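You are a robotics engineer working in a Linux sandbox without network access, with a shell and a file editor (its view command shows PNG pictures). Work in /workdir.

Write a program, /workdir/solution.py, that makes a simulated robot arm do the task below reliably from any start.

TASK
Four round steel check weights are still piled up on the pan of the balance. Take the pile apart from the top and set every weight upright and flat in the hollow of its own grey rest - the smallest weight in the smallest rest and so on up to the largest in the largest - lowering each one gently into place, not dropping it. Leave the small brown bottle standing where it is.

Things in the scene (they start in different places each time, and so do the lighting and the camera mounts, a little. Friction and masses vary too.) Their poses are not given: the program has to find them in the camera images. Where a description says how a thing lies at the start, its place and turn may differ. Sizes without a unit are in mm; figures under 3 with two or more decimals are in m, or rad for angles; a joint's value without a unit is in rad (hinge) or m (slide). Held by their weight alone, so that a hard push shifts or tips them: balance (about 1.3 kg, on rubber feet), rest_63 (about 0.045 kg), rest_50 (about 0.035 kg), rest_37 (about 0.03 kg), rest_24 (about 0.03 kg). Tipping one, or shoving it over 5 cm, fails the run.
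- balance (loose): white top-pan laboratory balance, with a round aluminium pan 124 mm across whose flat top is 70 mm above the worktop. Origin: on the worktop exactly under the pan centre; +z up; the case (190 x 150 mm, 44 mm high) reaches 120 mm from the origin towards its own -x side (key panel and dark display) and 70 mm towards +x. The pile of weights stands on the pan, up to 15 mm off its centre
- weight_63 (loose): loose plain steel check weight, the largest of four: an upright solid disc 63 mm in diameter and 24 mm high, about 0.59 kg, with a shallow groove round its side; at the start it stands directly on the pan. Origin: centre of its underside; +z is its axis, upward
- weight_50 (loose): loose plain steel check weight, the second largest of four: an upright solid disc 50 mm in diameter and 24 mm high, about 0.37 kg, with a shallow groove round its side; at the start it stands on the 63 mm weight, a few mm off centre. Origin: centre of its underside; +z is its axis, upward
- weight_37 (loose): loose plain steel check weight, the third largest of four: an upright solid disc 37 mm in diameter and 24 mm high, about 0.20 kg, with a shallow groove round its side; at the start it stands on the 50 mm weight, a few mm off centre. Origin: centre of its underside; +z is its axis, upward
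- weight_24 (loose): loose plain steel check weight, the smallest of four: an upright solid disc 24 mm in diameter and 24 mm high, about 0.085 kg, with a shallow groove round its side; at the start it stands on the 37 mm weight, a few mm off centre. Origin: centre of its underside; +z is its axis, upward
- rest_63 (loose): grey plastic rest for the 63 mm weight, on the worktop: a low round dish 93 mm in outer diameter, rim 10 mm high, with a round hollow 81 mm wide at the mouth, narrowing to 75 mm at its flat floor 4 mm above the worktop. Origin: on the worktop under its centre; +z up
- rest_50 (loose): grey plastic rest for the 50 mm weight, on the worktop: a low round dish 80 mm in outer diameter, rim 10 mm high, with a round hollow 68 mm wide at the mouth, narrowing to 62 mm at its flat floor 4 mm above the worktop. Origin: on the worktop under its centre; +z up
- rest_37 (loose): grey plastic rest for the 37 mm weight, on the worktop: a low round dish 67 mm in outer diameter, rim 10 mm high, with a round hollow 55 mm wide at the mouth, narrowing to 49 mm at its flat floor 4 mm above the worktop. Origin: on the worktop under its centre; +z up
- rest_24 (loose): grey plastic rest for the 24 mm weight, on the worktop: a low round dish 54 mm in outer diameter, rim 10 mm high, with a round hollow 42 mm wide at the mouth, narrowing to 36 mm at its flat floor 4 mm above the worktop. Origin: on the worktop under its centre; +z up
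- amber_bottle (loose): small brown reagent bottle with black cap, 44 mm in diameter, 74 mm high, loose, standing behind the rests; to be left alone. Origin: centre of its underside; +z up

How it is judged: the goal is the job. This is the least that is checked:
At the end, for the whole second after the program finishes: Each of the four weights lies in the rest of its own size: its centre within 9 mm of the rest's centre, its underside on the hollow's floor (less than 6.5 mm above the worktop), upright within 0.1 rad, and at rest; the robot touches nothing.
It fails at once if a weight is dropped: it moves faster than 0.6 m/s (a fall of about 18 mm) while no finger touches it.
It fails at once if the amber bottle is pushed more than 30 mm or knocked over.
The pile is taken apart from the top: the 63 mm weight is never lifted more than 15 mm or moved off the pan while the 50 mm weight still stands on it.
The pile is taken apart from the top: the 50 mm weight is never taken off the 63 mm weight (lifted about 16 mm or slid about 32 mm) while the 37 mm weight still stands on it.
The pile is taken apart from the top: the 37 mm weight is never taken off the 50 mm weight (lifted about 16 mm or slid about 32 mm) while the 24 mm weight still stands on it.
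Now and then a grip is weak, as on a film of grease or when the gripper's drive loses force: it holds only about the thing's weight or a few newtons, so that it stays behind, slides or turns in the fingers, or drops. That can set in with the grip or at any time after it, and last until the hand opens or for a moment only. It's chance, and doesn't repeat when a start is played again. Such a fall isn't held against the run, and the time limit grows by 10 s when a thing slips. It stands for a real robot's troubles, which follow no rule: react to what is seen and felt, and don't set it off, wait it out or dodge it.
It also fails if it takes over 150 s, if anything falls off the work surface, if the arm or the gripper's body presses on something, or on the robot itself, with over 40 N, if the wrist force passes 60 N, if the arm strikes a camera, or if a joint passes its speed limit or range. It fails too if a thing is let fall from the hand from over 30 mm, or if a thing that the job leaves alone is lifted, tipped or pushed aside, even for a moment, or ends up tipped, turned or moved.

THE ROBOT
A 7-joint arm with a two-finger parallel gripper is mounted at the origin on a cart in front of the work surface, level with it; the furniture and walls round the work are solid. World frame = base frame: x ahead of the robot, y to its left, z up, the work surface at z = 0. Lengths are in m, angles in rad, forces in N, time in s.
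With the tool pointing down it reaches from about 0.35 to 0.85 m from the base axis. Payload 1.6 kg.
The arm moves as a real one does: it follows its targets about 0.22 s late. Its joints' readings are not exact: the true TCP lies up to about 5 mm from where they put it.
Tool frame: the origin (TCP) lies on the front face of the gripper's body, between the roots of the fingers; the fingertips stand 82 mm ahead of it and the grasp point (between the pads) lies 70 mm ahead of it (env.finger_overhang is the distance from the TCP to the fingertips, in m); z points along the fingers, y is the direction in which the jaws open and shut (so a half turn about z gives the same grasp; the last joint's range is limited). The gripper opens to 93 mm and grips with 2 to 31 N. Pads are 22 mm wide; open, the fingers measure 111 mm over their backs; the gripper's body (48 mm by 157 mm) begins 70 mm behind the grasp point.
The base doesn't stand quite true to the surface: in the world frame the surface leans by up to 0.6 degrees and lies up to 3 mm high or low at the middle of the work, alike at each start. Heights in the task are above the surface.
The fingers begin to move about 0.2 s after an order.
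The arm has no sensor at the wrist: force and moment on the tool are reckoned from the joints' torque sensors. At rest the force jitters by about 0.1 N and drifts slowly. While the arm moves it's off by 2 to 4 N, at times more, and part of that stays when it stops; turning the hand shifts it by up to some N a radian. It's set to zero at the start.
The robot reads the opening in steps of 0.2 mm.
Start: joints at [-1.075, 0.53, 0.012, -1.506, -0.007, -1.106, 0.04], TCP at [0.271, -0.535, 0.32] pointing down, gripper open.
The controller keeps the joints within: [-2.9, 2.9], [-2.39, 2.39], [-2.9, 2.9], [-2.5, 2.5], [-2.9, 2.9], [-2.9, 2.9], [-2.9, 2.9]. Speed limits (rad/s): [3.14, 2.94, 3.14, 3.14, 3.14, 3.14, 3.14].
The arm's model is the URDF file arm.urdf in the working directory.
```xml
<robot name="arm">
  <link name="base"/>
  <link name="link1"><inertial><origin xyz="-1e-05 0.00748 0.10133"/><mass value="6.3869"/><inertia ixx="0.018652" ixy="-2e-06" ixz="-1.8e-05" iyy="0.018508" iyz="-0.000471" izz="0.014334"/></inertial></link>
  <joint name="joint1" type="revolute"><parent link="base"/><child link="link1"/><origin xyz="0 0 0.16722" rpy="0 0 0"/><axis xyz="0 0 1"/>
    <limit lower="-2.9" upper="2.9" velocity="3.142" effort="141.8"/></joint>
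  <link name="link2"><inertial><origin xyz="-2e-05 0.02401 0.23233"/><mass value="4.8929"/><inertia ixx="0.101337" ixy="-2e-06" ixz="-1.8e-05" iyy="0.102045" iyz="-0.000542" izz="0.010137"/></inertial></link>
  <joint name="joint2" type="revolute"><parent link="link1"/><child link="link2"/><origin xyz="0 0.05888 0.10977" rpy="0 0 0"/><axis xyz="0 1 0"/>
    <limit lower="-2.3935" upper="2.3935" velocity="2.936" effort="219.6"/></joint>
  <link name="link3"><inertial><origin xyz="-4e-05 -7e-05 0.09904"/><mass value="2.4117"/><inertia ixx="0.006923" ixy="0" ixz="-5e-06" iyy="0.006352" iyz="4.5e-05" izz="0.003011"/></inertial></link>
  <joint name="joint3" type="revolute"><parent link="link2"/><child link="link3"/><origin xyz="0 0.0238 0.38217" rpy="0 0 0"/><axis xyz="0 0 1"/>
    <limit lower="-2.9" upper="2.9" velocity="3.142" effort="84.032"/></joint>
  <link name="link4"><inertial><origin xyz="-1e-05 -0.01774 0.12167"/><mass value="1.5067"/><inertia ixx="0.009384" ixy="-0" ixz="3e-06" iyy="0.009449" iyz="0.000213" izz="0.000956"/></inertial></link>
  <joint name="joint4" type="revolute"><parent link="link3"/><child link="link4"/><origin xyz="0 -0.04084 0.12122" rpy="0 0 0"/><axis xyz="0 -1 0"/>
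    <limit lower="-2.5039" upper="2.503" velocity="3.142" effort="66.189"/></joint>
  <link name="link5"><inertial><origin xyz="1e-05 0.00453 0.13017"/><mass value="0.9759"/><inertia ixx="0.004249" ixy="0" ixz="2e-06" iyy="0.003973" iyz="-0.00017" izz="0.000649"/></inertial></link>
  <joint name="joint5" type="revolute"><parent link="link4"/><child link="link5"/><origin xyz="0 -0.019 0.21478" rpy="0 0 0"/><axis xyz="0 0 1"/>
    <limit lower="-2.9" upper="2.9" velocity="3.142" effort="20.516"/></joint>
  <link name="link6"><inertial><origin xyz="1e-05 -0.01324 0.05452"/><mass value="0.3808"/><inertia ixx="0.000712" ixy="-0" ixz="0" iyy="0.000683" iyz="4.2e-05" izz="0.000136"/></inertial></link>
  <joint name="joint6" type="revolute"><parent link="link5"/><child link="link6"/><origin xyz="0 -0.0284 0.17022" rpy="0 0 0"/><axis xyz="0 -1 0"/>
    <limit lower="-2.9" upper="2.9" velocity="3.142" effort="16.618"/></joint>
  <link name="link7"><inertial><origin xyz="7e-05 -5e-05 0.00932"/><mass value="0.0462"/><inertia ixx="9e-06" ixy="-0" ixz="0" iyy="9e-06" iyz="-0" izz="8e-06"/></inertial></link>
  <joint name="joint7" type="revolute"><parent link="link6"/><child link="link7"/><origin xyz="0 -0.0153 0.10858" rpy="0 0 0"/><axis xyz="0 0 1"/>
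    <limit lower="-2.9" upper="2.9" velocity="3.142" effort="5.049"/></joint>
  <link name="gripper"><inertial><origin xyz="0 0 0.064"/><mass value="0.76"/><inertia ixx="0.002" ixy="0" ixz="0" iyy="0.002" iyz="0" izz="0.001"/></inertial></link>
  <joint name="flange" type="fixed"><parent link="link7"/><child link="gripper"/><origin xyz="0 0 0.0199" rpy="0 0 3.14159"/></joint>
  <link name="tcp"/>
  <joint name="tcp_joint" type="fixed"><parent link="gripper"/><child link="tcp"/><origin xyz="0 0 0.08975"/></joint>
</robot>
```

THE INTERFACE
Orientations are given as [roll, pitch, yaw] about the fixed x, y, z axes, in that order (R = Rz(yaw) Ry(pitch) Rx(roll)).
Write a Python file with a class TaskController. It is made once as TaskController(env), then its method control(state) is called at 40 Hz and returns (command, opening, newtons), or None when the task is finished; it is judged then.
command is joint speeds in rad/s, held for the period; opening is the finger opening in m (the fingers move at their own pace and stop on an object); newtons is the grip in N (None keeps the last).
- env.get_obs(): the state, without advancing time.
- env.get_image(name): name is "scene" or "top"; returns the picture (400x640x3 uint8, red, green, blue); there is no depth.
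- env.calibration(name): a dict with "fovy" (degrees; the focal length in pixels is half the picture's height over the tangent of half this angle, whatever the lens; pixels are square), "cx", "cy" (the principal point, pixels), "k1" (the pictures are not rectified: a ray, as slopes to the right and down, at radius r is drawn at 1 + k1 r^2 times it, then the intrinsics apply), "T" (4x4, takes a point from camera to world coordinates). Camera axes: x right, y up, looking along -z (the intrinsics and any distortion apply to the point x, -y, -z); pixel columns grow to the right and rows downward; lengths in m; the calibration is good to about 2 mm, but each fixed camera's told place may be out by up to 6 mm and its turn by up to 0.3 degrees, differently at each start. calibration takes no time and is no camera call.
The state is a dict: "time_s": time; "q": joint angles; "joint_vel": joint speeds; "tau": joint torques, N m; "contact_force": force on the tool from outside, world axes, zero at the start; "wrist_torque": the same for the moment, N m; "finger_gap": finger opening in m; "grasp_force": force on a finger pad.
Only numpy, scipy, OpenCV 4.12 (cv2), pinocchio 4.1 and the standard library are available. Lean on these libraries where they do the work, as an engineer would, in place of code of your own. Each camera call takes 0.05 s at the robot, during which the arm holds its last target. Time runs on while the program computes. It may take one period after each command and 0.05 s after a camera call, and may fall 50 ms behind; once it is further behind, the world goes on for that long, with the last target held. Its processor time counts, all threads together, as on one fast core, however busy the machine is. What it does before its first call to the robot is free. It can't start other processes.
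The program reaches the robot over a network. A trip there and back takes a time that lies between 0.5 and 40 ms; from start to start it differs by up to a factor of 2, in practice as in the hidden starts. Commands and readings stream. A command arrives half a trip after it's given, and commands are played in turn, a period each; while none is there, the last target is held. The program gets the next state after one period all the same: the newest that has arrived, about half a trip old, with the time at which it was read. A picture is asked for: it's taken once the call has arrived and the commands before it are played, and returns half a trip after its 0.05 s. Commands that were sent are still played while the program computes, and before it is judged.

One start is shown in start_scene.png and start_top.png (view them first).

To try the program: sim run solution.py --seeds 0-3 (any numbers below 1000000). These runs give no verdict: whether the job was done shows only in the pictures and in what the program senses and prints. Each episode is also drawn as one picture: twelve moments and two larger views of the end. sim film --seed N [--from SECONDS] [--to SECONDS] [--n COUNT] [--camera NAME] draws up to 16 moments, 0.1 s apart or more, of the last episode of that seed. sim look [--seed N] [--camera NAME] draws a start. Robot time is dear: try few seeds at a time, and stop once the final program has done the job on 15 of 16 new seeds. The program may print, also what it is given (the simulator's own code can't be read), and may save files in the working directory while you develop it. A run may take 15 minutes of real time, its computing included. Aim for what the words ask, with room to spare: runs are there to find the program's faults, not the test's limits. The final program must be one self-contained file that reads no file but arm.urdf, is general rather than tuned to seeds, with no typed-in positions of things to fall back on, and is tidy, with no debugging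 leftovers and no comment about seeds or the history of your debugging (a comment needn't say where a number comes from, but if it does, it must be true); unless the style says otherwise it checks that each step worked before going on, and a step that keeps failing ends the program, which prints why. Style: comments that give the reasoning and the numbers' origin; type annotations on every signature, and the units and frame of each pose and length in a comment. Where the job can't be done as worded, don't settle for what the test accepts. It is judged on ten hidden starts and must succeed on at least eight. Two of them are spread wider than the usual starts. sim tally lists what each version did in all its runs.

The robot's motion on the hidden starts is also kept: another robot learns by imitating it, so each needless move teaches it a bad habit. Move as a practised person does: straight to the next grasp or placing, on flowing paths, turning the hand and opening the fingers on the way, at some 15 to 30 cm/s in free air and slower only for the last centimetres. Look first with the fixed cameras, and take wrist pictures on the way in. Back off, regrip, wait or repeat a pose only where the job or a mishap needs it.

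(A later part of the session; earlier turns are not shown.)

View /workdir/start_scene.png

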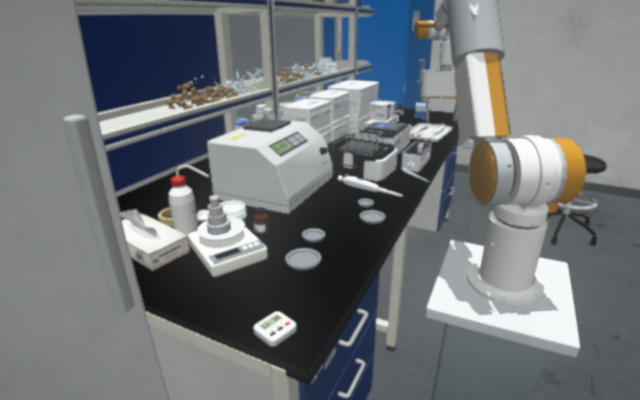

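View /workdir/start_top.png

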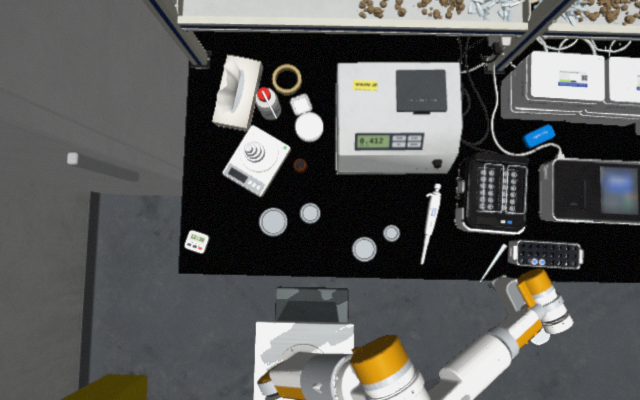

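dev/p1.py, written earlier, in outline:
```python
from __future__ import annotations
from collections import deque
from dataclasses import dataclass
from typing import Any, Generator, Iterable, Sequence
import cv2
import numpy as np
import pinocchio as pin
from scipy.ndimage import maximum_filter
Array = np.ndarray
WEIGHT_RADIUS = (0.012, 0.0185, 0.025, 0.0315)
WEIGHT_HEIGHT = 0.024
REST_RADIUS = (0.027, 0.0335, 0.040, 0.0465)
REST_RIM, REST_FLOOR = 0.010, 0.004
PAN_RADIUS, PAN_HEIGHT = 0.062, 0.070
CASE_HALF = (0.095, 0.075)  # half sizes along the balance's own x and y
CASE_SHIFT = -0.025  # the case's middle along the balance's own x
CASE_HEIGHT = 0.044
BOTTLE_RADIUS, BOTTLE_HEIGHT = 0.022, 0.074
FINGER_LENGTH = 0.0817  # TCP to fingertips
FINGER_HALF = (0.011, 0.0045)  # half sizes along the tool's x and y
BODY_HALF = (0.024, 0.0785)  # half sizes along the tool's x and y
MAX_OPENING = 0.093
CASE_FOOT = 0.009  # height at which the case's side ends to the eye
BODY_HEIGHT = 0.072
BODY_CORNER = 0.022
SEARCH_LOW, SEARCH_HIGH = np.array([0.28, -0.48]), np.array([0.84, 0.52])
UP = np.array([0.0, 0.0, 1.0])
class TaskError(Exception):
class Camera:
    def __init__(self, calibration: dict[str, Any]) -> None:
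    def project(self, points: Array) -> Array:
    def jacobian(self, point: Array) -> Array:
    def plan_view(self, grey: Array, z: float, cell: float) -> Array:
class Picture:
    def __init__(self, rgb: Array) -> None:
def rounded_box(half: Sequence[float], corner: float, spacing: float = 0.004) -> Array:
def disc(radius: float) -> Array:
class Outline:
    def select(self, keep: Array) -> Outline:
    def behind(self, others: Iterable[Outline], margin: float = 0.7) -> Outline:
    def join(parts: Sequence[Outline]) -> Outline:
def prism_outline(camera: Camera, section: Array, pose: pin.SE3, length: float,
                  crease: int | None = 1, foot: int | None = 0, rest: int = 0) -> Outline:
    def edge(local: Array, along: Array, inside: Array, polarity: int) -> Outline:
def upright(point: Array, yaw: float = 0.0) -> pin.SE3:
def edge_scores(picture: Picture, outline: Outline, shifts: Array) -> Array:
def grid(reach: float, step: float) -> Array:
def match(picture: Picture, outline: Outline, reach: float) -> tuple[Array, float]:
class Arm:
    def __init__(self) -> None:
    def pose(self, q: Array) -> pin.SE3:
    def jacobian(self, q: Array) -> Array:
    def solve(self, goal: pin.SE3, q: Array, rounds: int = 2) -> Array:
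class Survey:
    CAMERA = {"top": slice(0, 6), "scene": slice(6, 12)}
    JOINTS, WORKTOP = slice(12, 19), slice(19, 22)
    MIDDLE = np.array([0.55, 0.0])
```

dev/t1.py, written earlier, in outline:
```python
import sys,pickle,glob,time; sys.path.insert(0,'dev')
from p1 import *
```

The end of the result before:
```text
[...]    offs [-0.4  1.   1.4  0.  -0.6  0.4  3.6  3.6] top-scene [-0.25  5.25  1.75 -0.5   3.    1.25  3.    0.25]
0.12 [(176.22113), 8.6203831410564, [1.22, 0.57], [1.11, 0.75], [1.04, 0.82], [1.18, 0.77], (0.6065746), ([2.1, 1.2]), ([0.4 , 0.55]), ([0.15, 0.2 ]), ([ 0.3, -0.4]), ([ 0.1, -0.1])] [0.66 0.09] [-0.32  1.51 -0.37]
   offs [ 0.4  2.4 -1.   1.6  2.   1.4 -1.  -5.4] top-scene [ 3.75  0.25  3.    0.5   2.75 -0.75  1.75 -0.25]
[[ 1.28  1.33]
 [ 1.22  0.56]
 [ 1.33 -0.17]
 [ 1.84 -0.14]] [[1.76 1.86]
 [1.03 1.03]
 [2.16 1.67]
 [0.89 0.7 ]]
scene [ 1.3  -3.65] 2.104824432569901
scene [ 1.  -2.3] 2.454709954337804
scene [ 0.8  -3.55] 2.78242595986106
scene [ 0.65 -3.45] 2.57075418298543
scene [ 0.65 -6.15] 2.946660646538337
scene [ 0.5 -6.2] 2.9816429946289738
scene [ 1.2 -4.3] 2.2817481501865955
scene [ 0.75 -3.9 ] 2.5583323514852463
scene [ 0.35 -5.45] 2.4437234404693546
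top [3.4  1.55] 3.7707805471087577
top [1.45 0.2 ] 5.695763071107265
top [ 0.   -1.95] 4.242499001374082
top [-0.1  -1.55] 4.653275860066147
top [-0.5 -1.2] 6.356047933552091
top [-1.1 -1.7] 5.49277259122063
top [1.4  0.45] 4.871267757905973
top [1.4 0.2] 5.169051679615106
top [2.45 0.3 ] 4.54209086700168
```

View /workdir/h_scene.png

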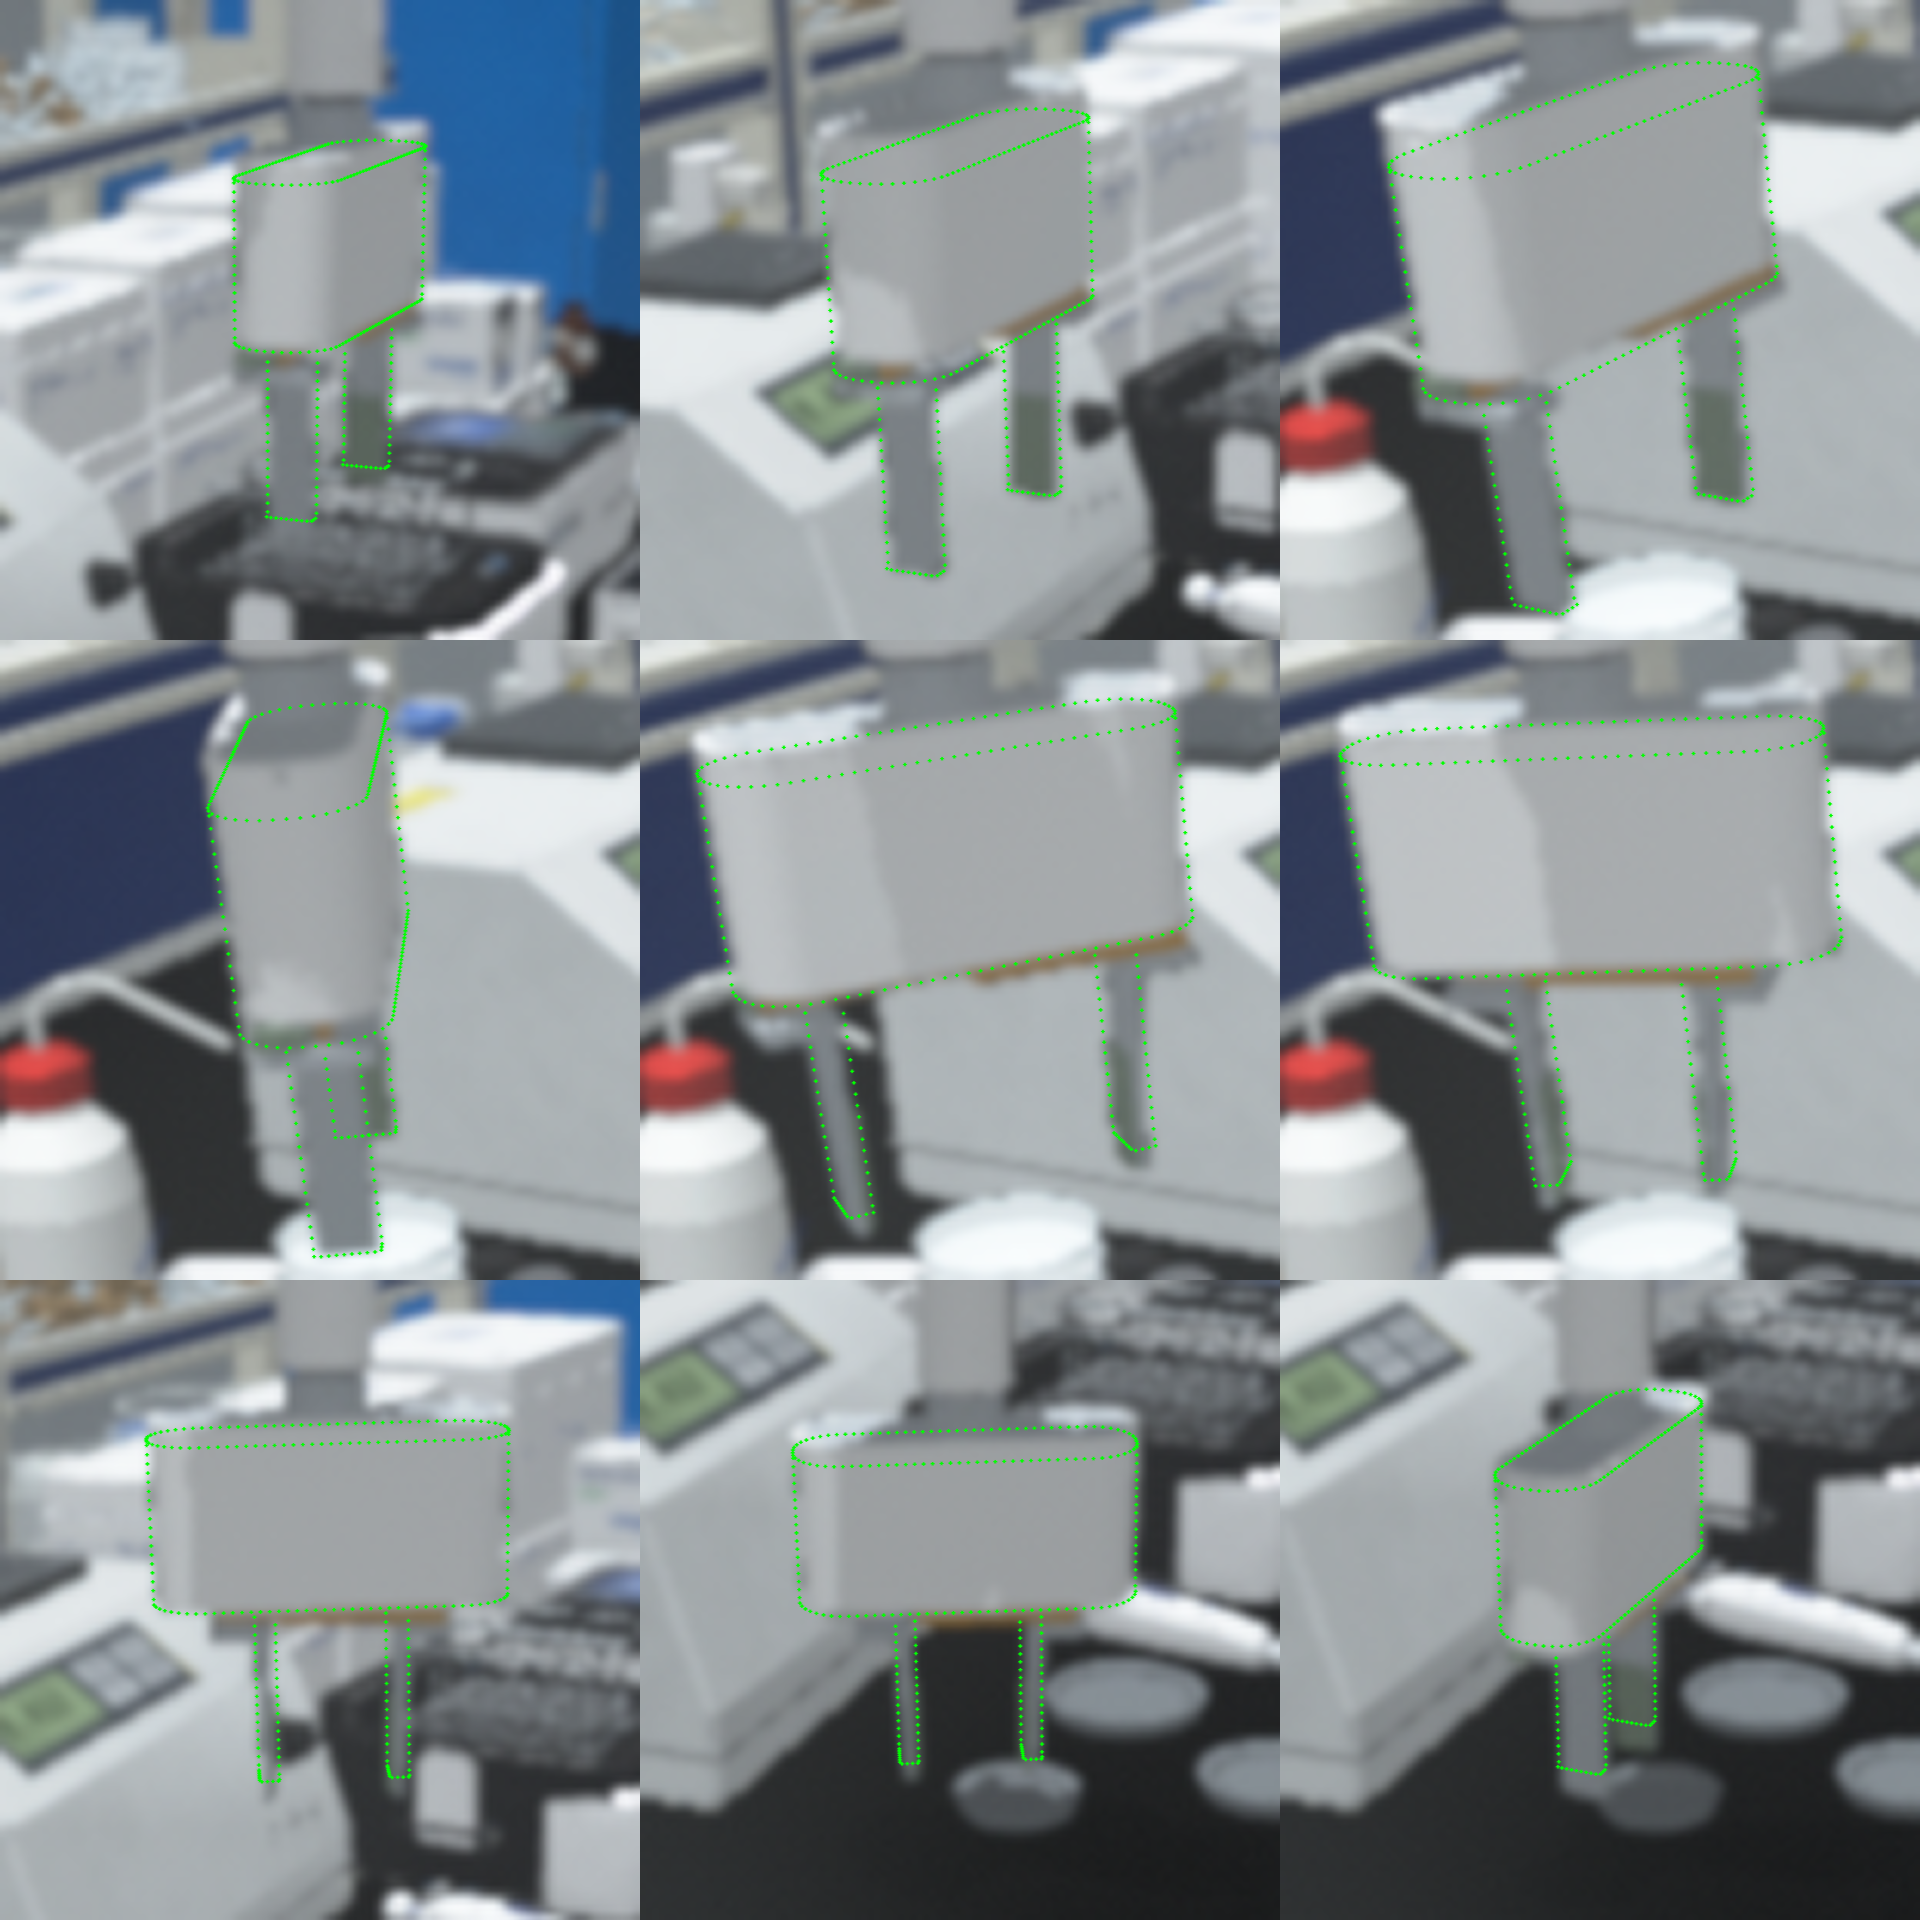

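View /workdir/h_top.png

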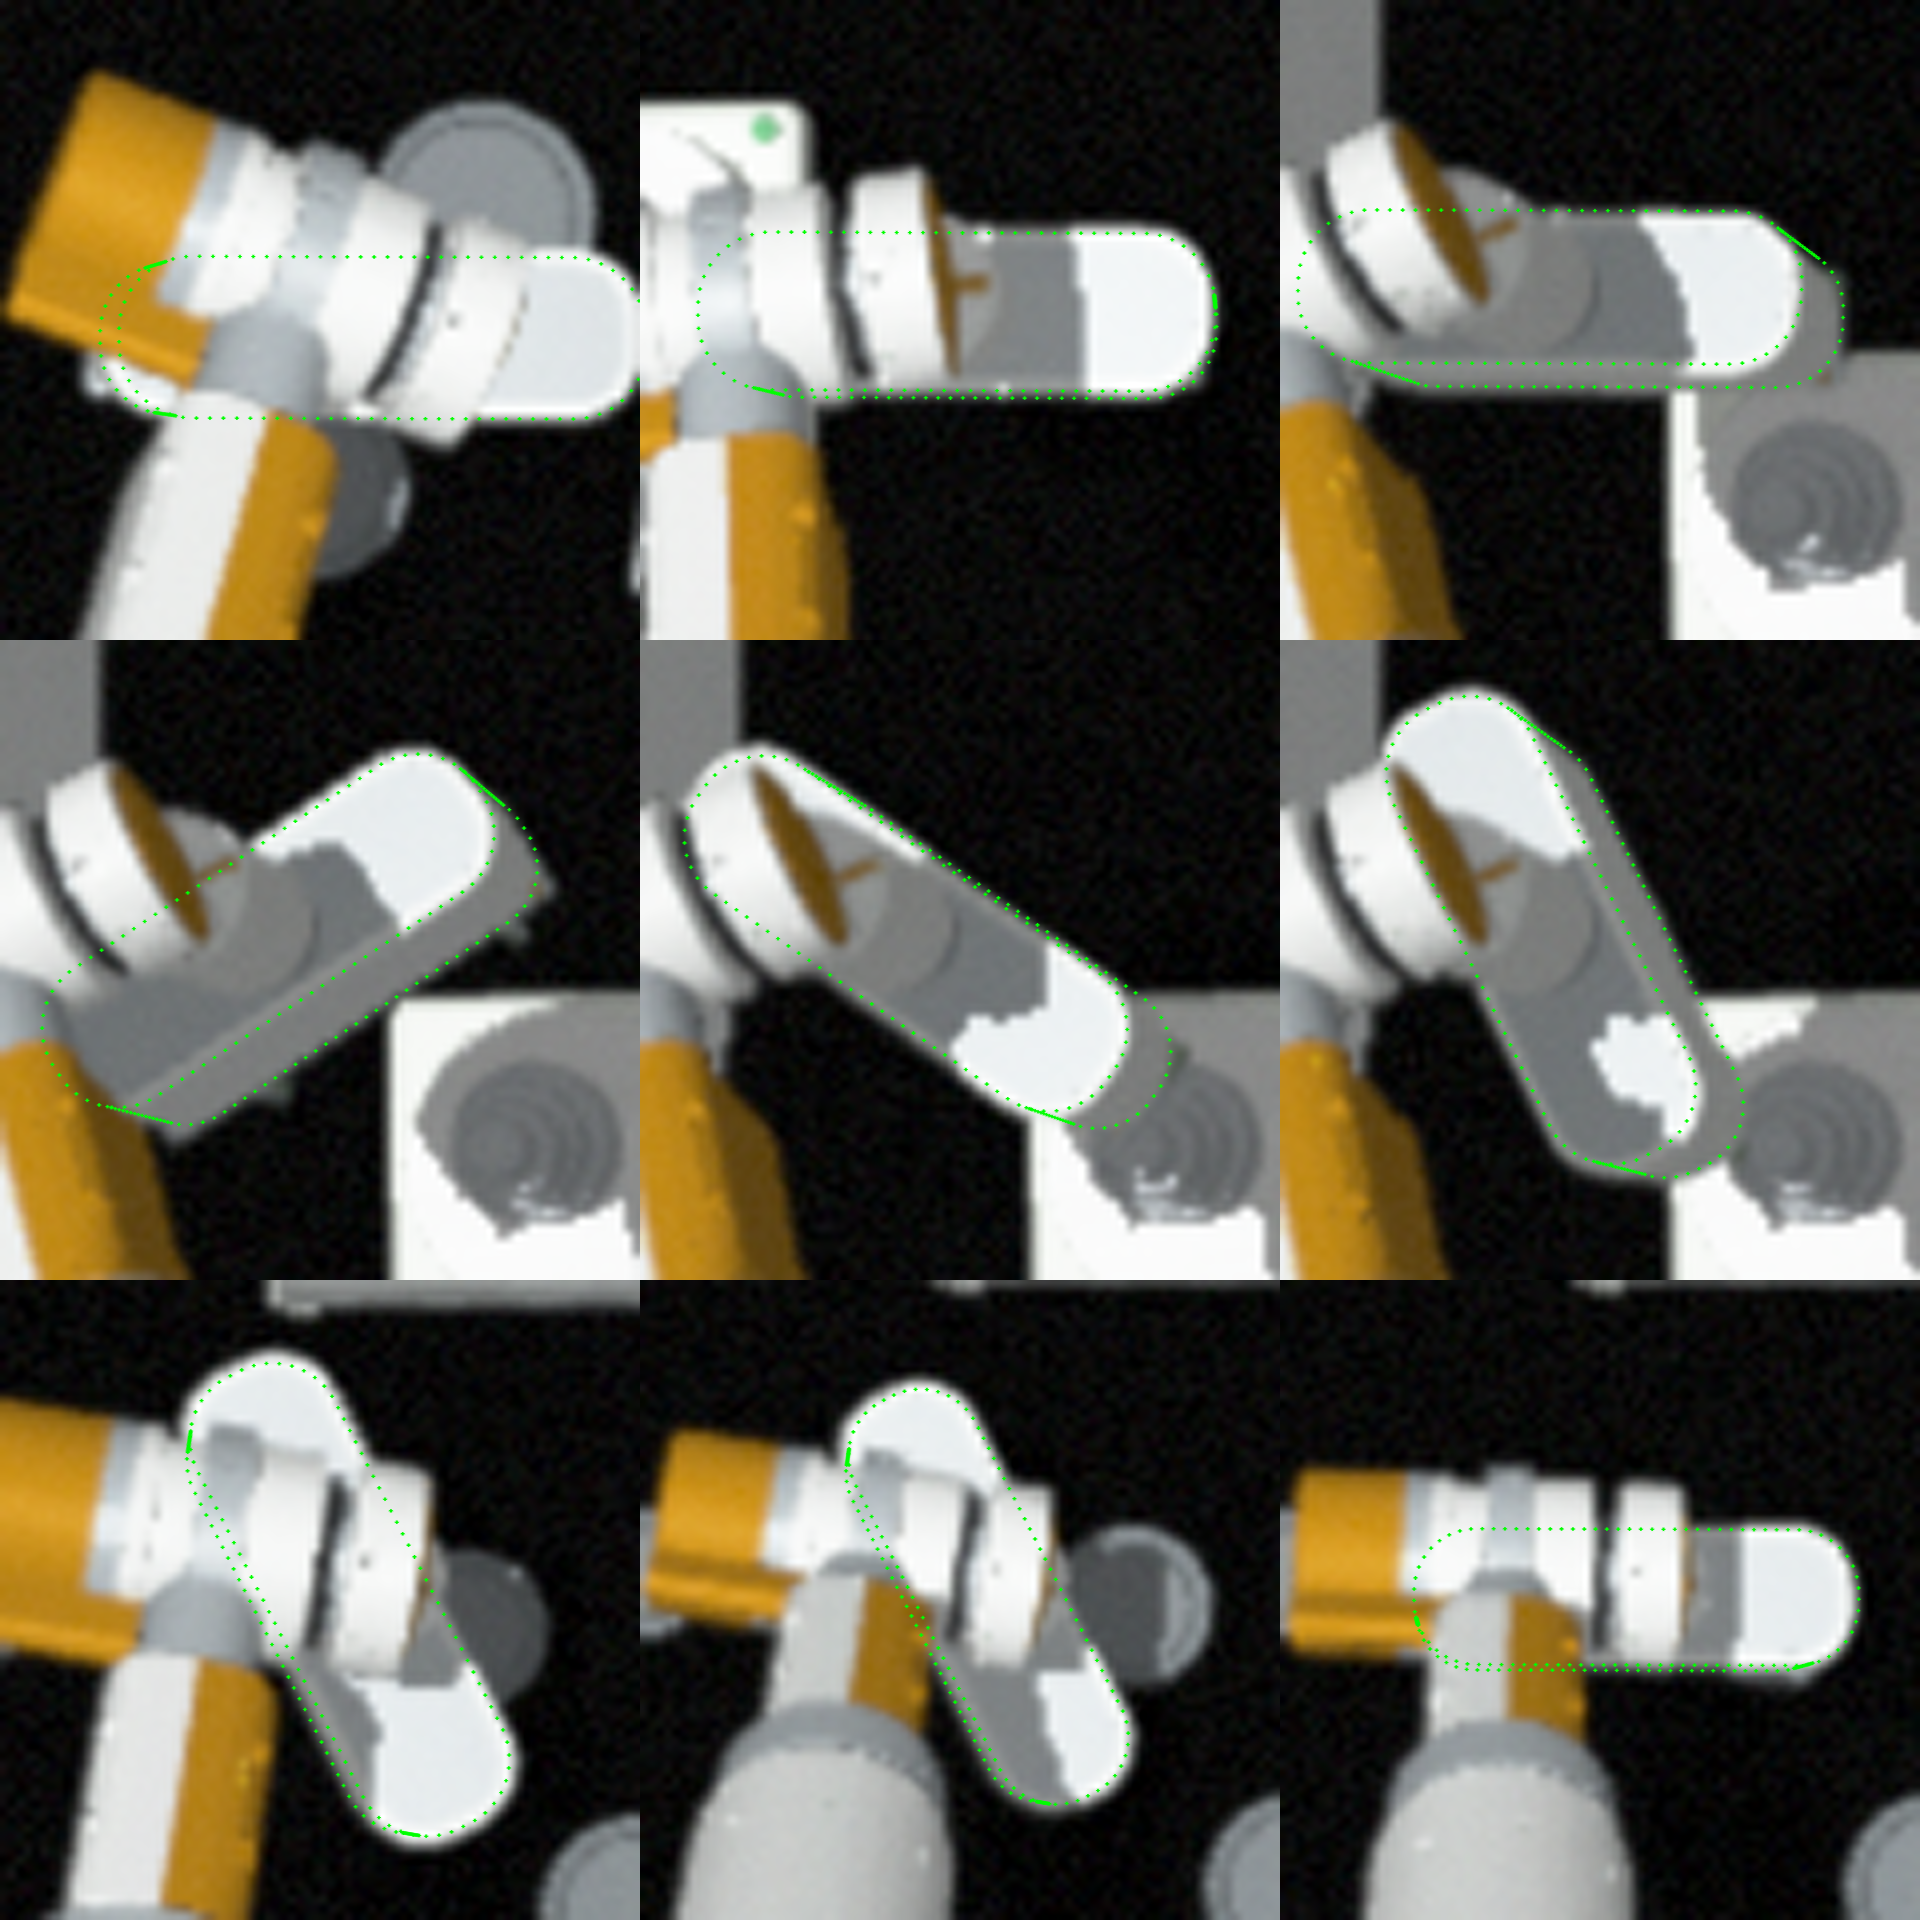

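```bash
cd /workdir; cat > dev/t4.py <<'E'
import sys,pickle,glob,time; sys.path.insert(0,'dev')
from p1 import *
from t1 import draw
np.set_printoptions(precision=2,suppress=True,linewidth=200)
cal,shots,log=pickle.load(open(sorted(glob.glob('data/hand_*'))[-1],'rb'))
sv=Survey(Arm(),cal); sc=Scene(sv); sc.first_look({n:Picture(shots[0][1][n]) for n in cal})
def model(p,n,st):
    hx,hy,c,z0,z1,fx,fy,fo=p/1000
    H=sv.hand(st['q']); cam=sv.cameras[n]
    body=prism_outline(cam,rounded_box((hx,hy),c),H*upright(-(FINGER_LENGTH+z1)*UP),z1-z0,0,0,0)
    if n=='top':
        mid=cam.project(H.act(np.array([0,0,-FINGER_LENGTH-.09])));end=cam.project(H.act(np.array([0,0.0785,-FINGER_LENGTH-.09])))
        return body.select((body.pixels-mid)@(end-mid)/((end-mid)@(end-mid))>.55)
    fi=[prism_outline(cam,rounded_box((fx,fy),.001),H*upright([0,k*(st['finger_gap']/2+fo),-.065]),.065,None,0,0) for k in(1,-1)]
    fi=[prism_outline(cam,rounded_box((fx,fy),.001),H*upright([0,k*(st['finger_gap']/2+fo),-FINGER_LENGTH]),FINGER_LENGTH,None,0,0).behind([body],4) for k in(1,-1)]
    return Outline.join([body]+fi)
I=[(n,st,Picture(im[n])) for st,im in shots[1:] for n in cal]
p=np.array([25,78.5,22,8,89,10,4,4.5])
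sh=[match(P,model(p,n,st),5)[0] for n,st,P in I]
def cost(p):
    t=0
    for (n,st,P),s in zip(I,sh):
        o=model(p,n,st); o.pixels+=s; t+=match(P,o,.7)[1]
    return t
for it in range(2):
  for k in range(8):
    d=np.arange(-3,3.1,.5); c=[cost(p+np.eye(8)[k]*x) for x in d]; p[k]+=d[np.argmax(c)]
    if it: print(k,np.array(c)-max(c))
  print(p); sh=[match(P,model(p,n,st),5)[0] for n,st,P in I]
print(np.array(sh).reshape(-1,4))
L=[]
for (n,st,P),s in list(zip(I,sh))[::2]:
    o=model(p,n,st); o.pixels+=s; L.append(draw(P.rgb,[o],sv.cameras[n].project(sv.hand(st['q']).translation+.09*UP),56,640))
cv2.imwrite(f'h_scene.png',np.vstack([np.hstack(L[i:i+3]) for i in (0,3,6)]))
E
python3 dev/t4.py
```

View /workdir/h_scene.png

```text
[25.  76.5 22.   9.  89.  10.5  4.   4.5]
0 [-12.98  -9.72  -6.67  -3.88  -1.65  -0.39   0.    -0.28  -1.55  -3.12  -5.48  -8.28 -11.44]
1 [-2.11 -1.76 -1.42 -1.08 -0.64 -0.35  0.   -0.13 -0.1  -0.12 -0.15 -0.32 -0.49]
2 [-0.63 -0.5  -0.38 -0.23 -0.22 -0.17  0.   -0.29 -0.43 -0.81 -1.07 -1.36 -1.66]
3 [-1.11 -0.77 -0.5  -0.27 -0.12 -0.04  0.   -0.04 -0.12 -0.24 -0.45 -0.69 -0.95]
4 [-1.21 -0.87 -0.59 -0.31 -0.12 -0.02  0.   -0.06 -0.37 -0.63 -0.94 -1.35 -1.83]
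5 [-1.38 -1.03 -0.68 -0.37 -0.16 -0.07  0.   -0.03 -0.14 -0.34 -0.58 -0.91 -1.25]
6 [-1.4  -1.14 -0.96 -0.56 -0.27 -0.07  0.   -0.01 -0.14 -0.38 -0.7  -1.03 -1.5 ]
7 [-1.66 -1.32 -0.98 -0.58 -0.26 -0.08  0.   -0.04 -0.18 -0.44 -0.79 -1.21 -1.67]
[25.  76.5 22.   9.  89.  10.5  4.   4.5]
[[ 1.25 -1.1   2.35  1.15]
 [ 1.05 -1.85  2.    0.25]
 [ 0.9  -2.7   1.75 -0.35]
 [ 0.95 -3.3   1.4  -1.05]
 [ 1.   -2.8   0.95  0.1 ]
 [ 0.85 -2.75  0.5   0.45]
 [ 0.9  -0.95  1.7   2.  ]
 [ 1.2  -1.4   1.5   1.55]
 [ 0.4  -1.35  2.15  0.55]]
```

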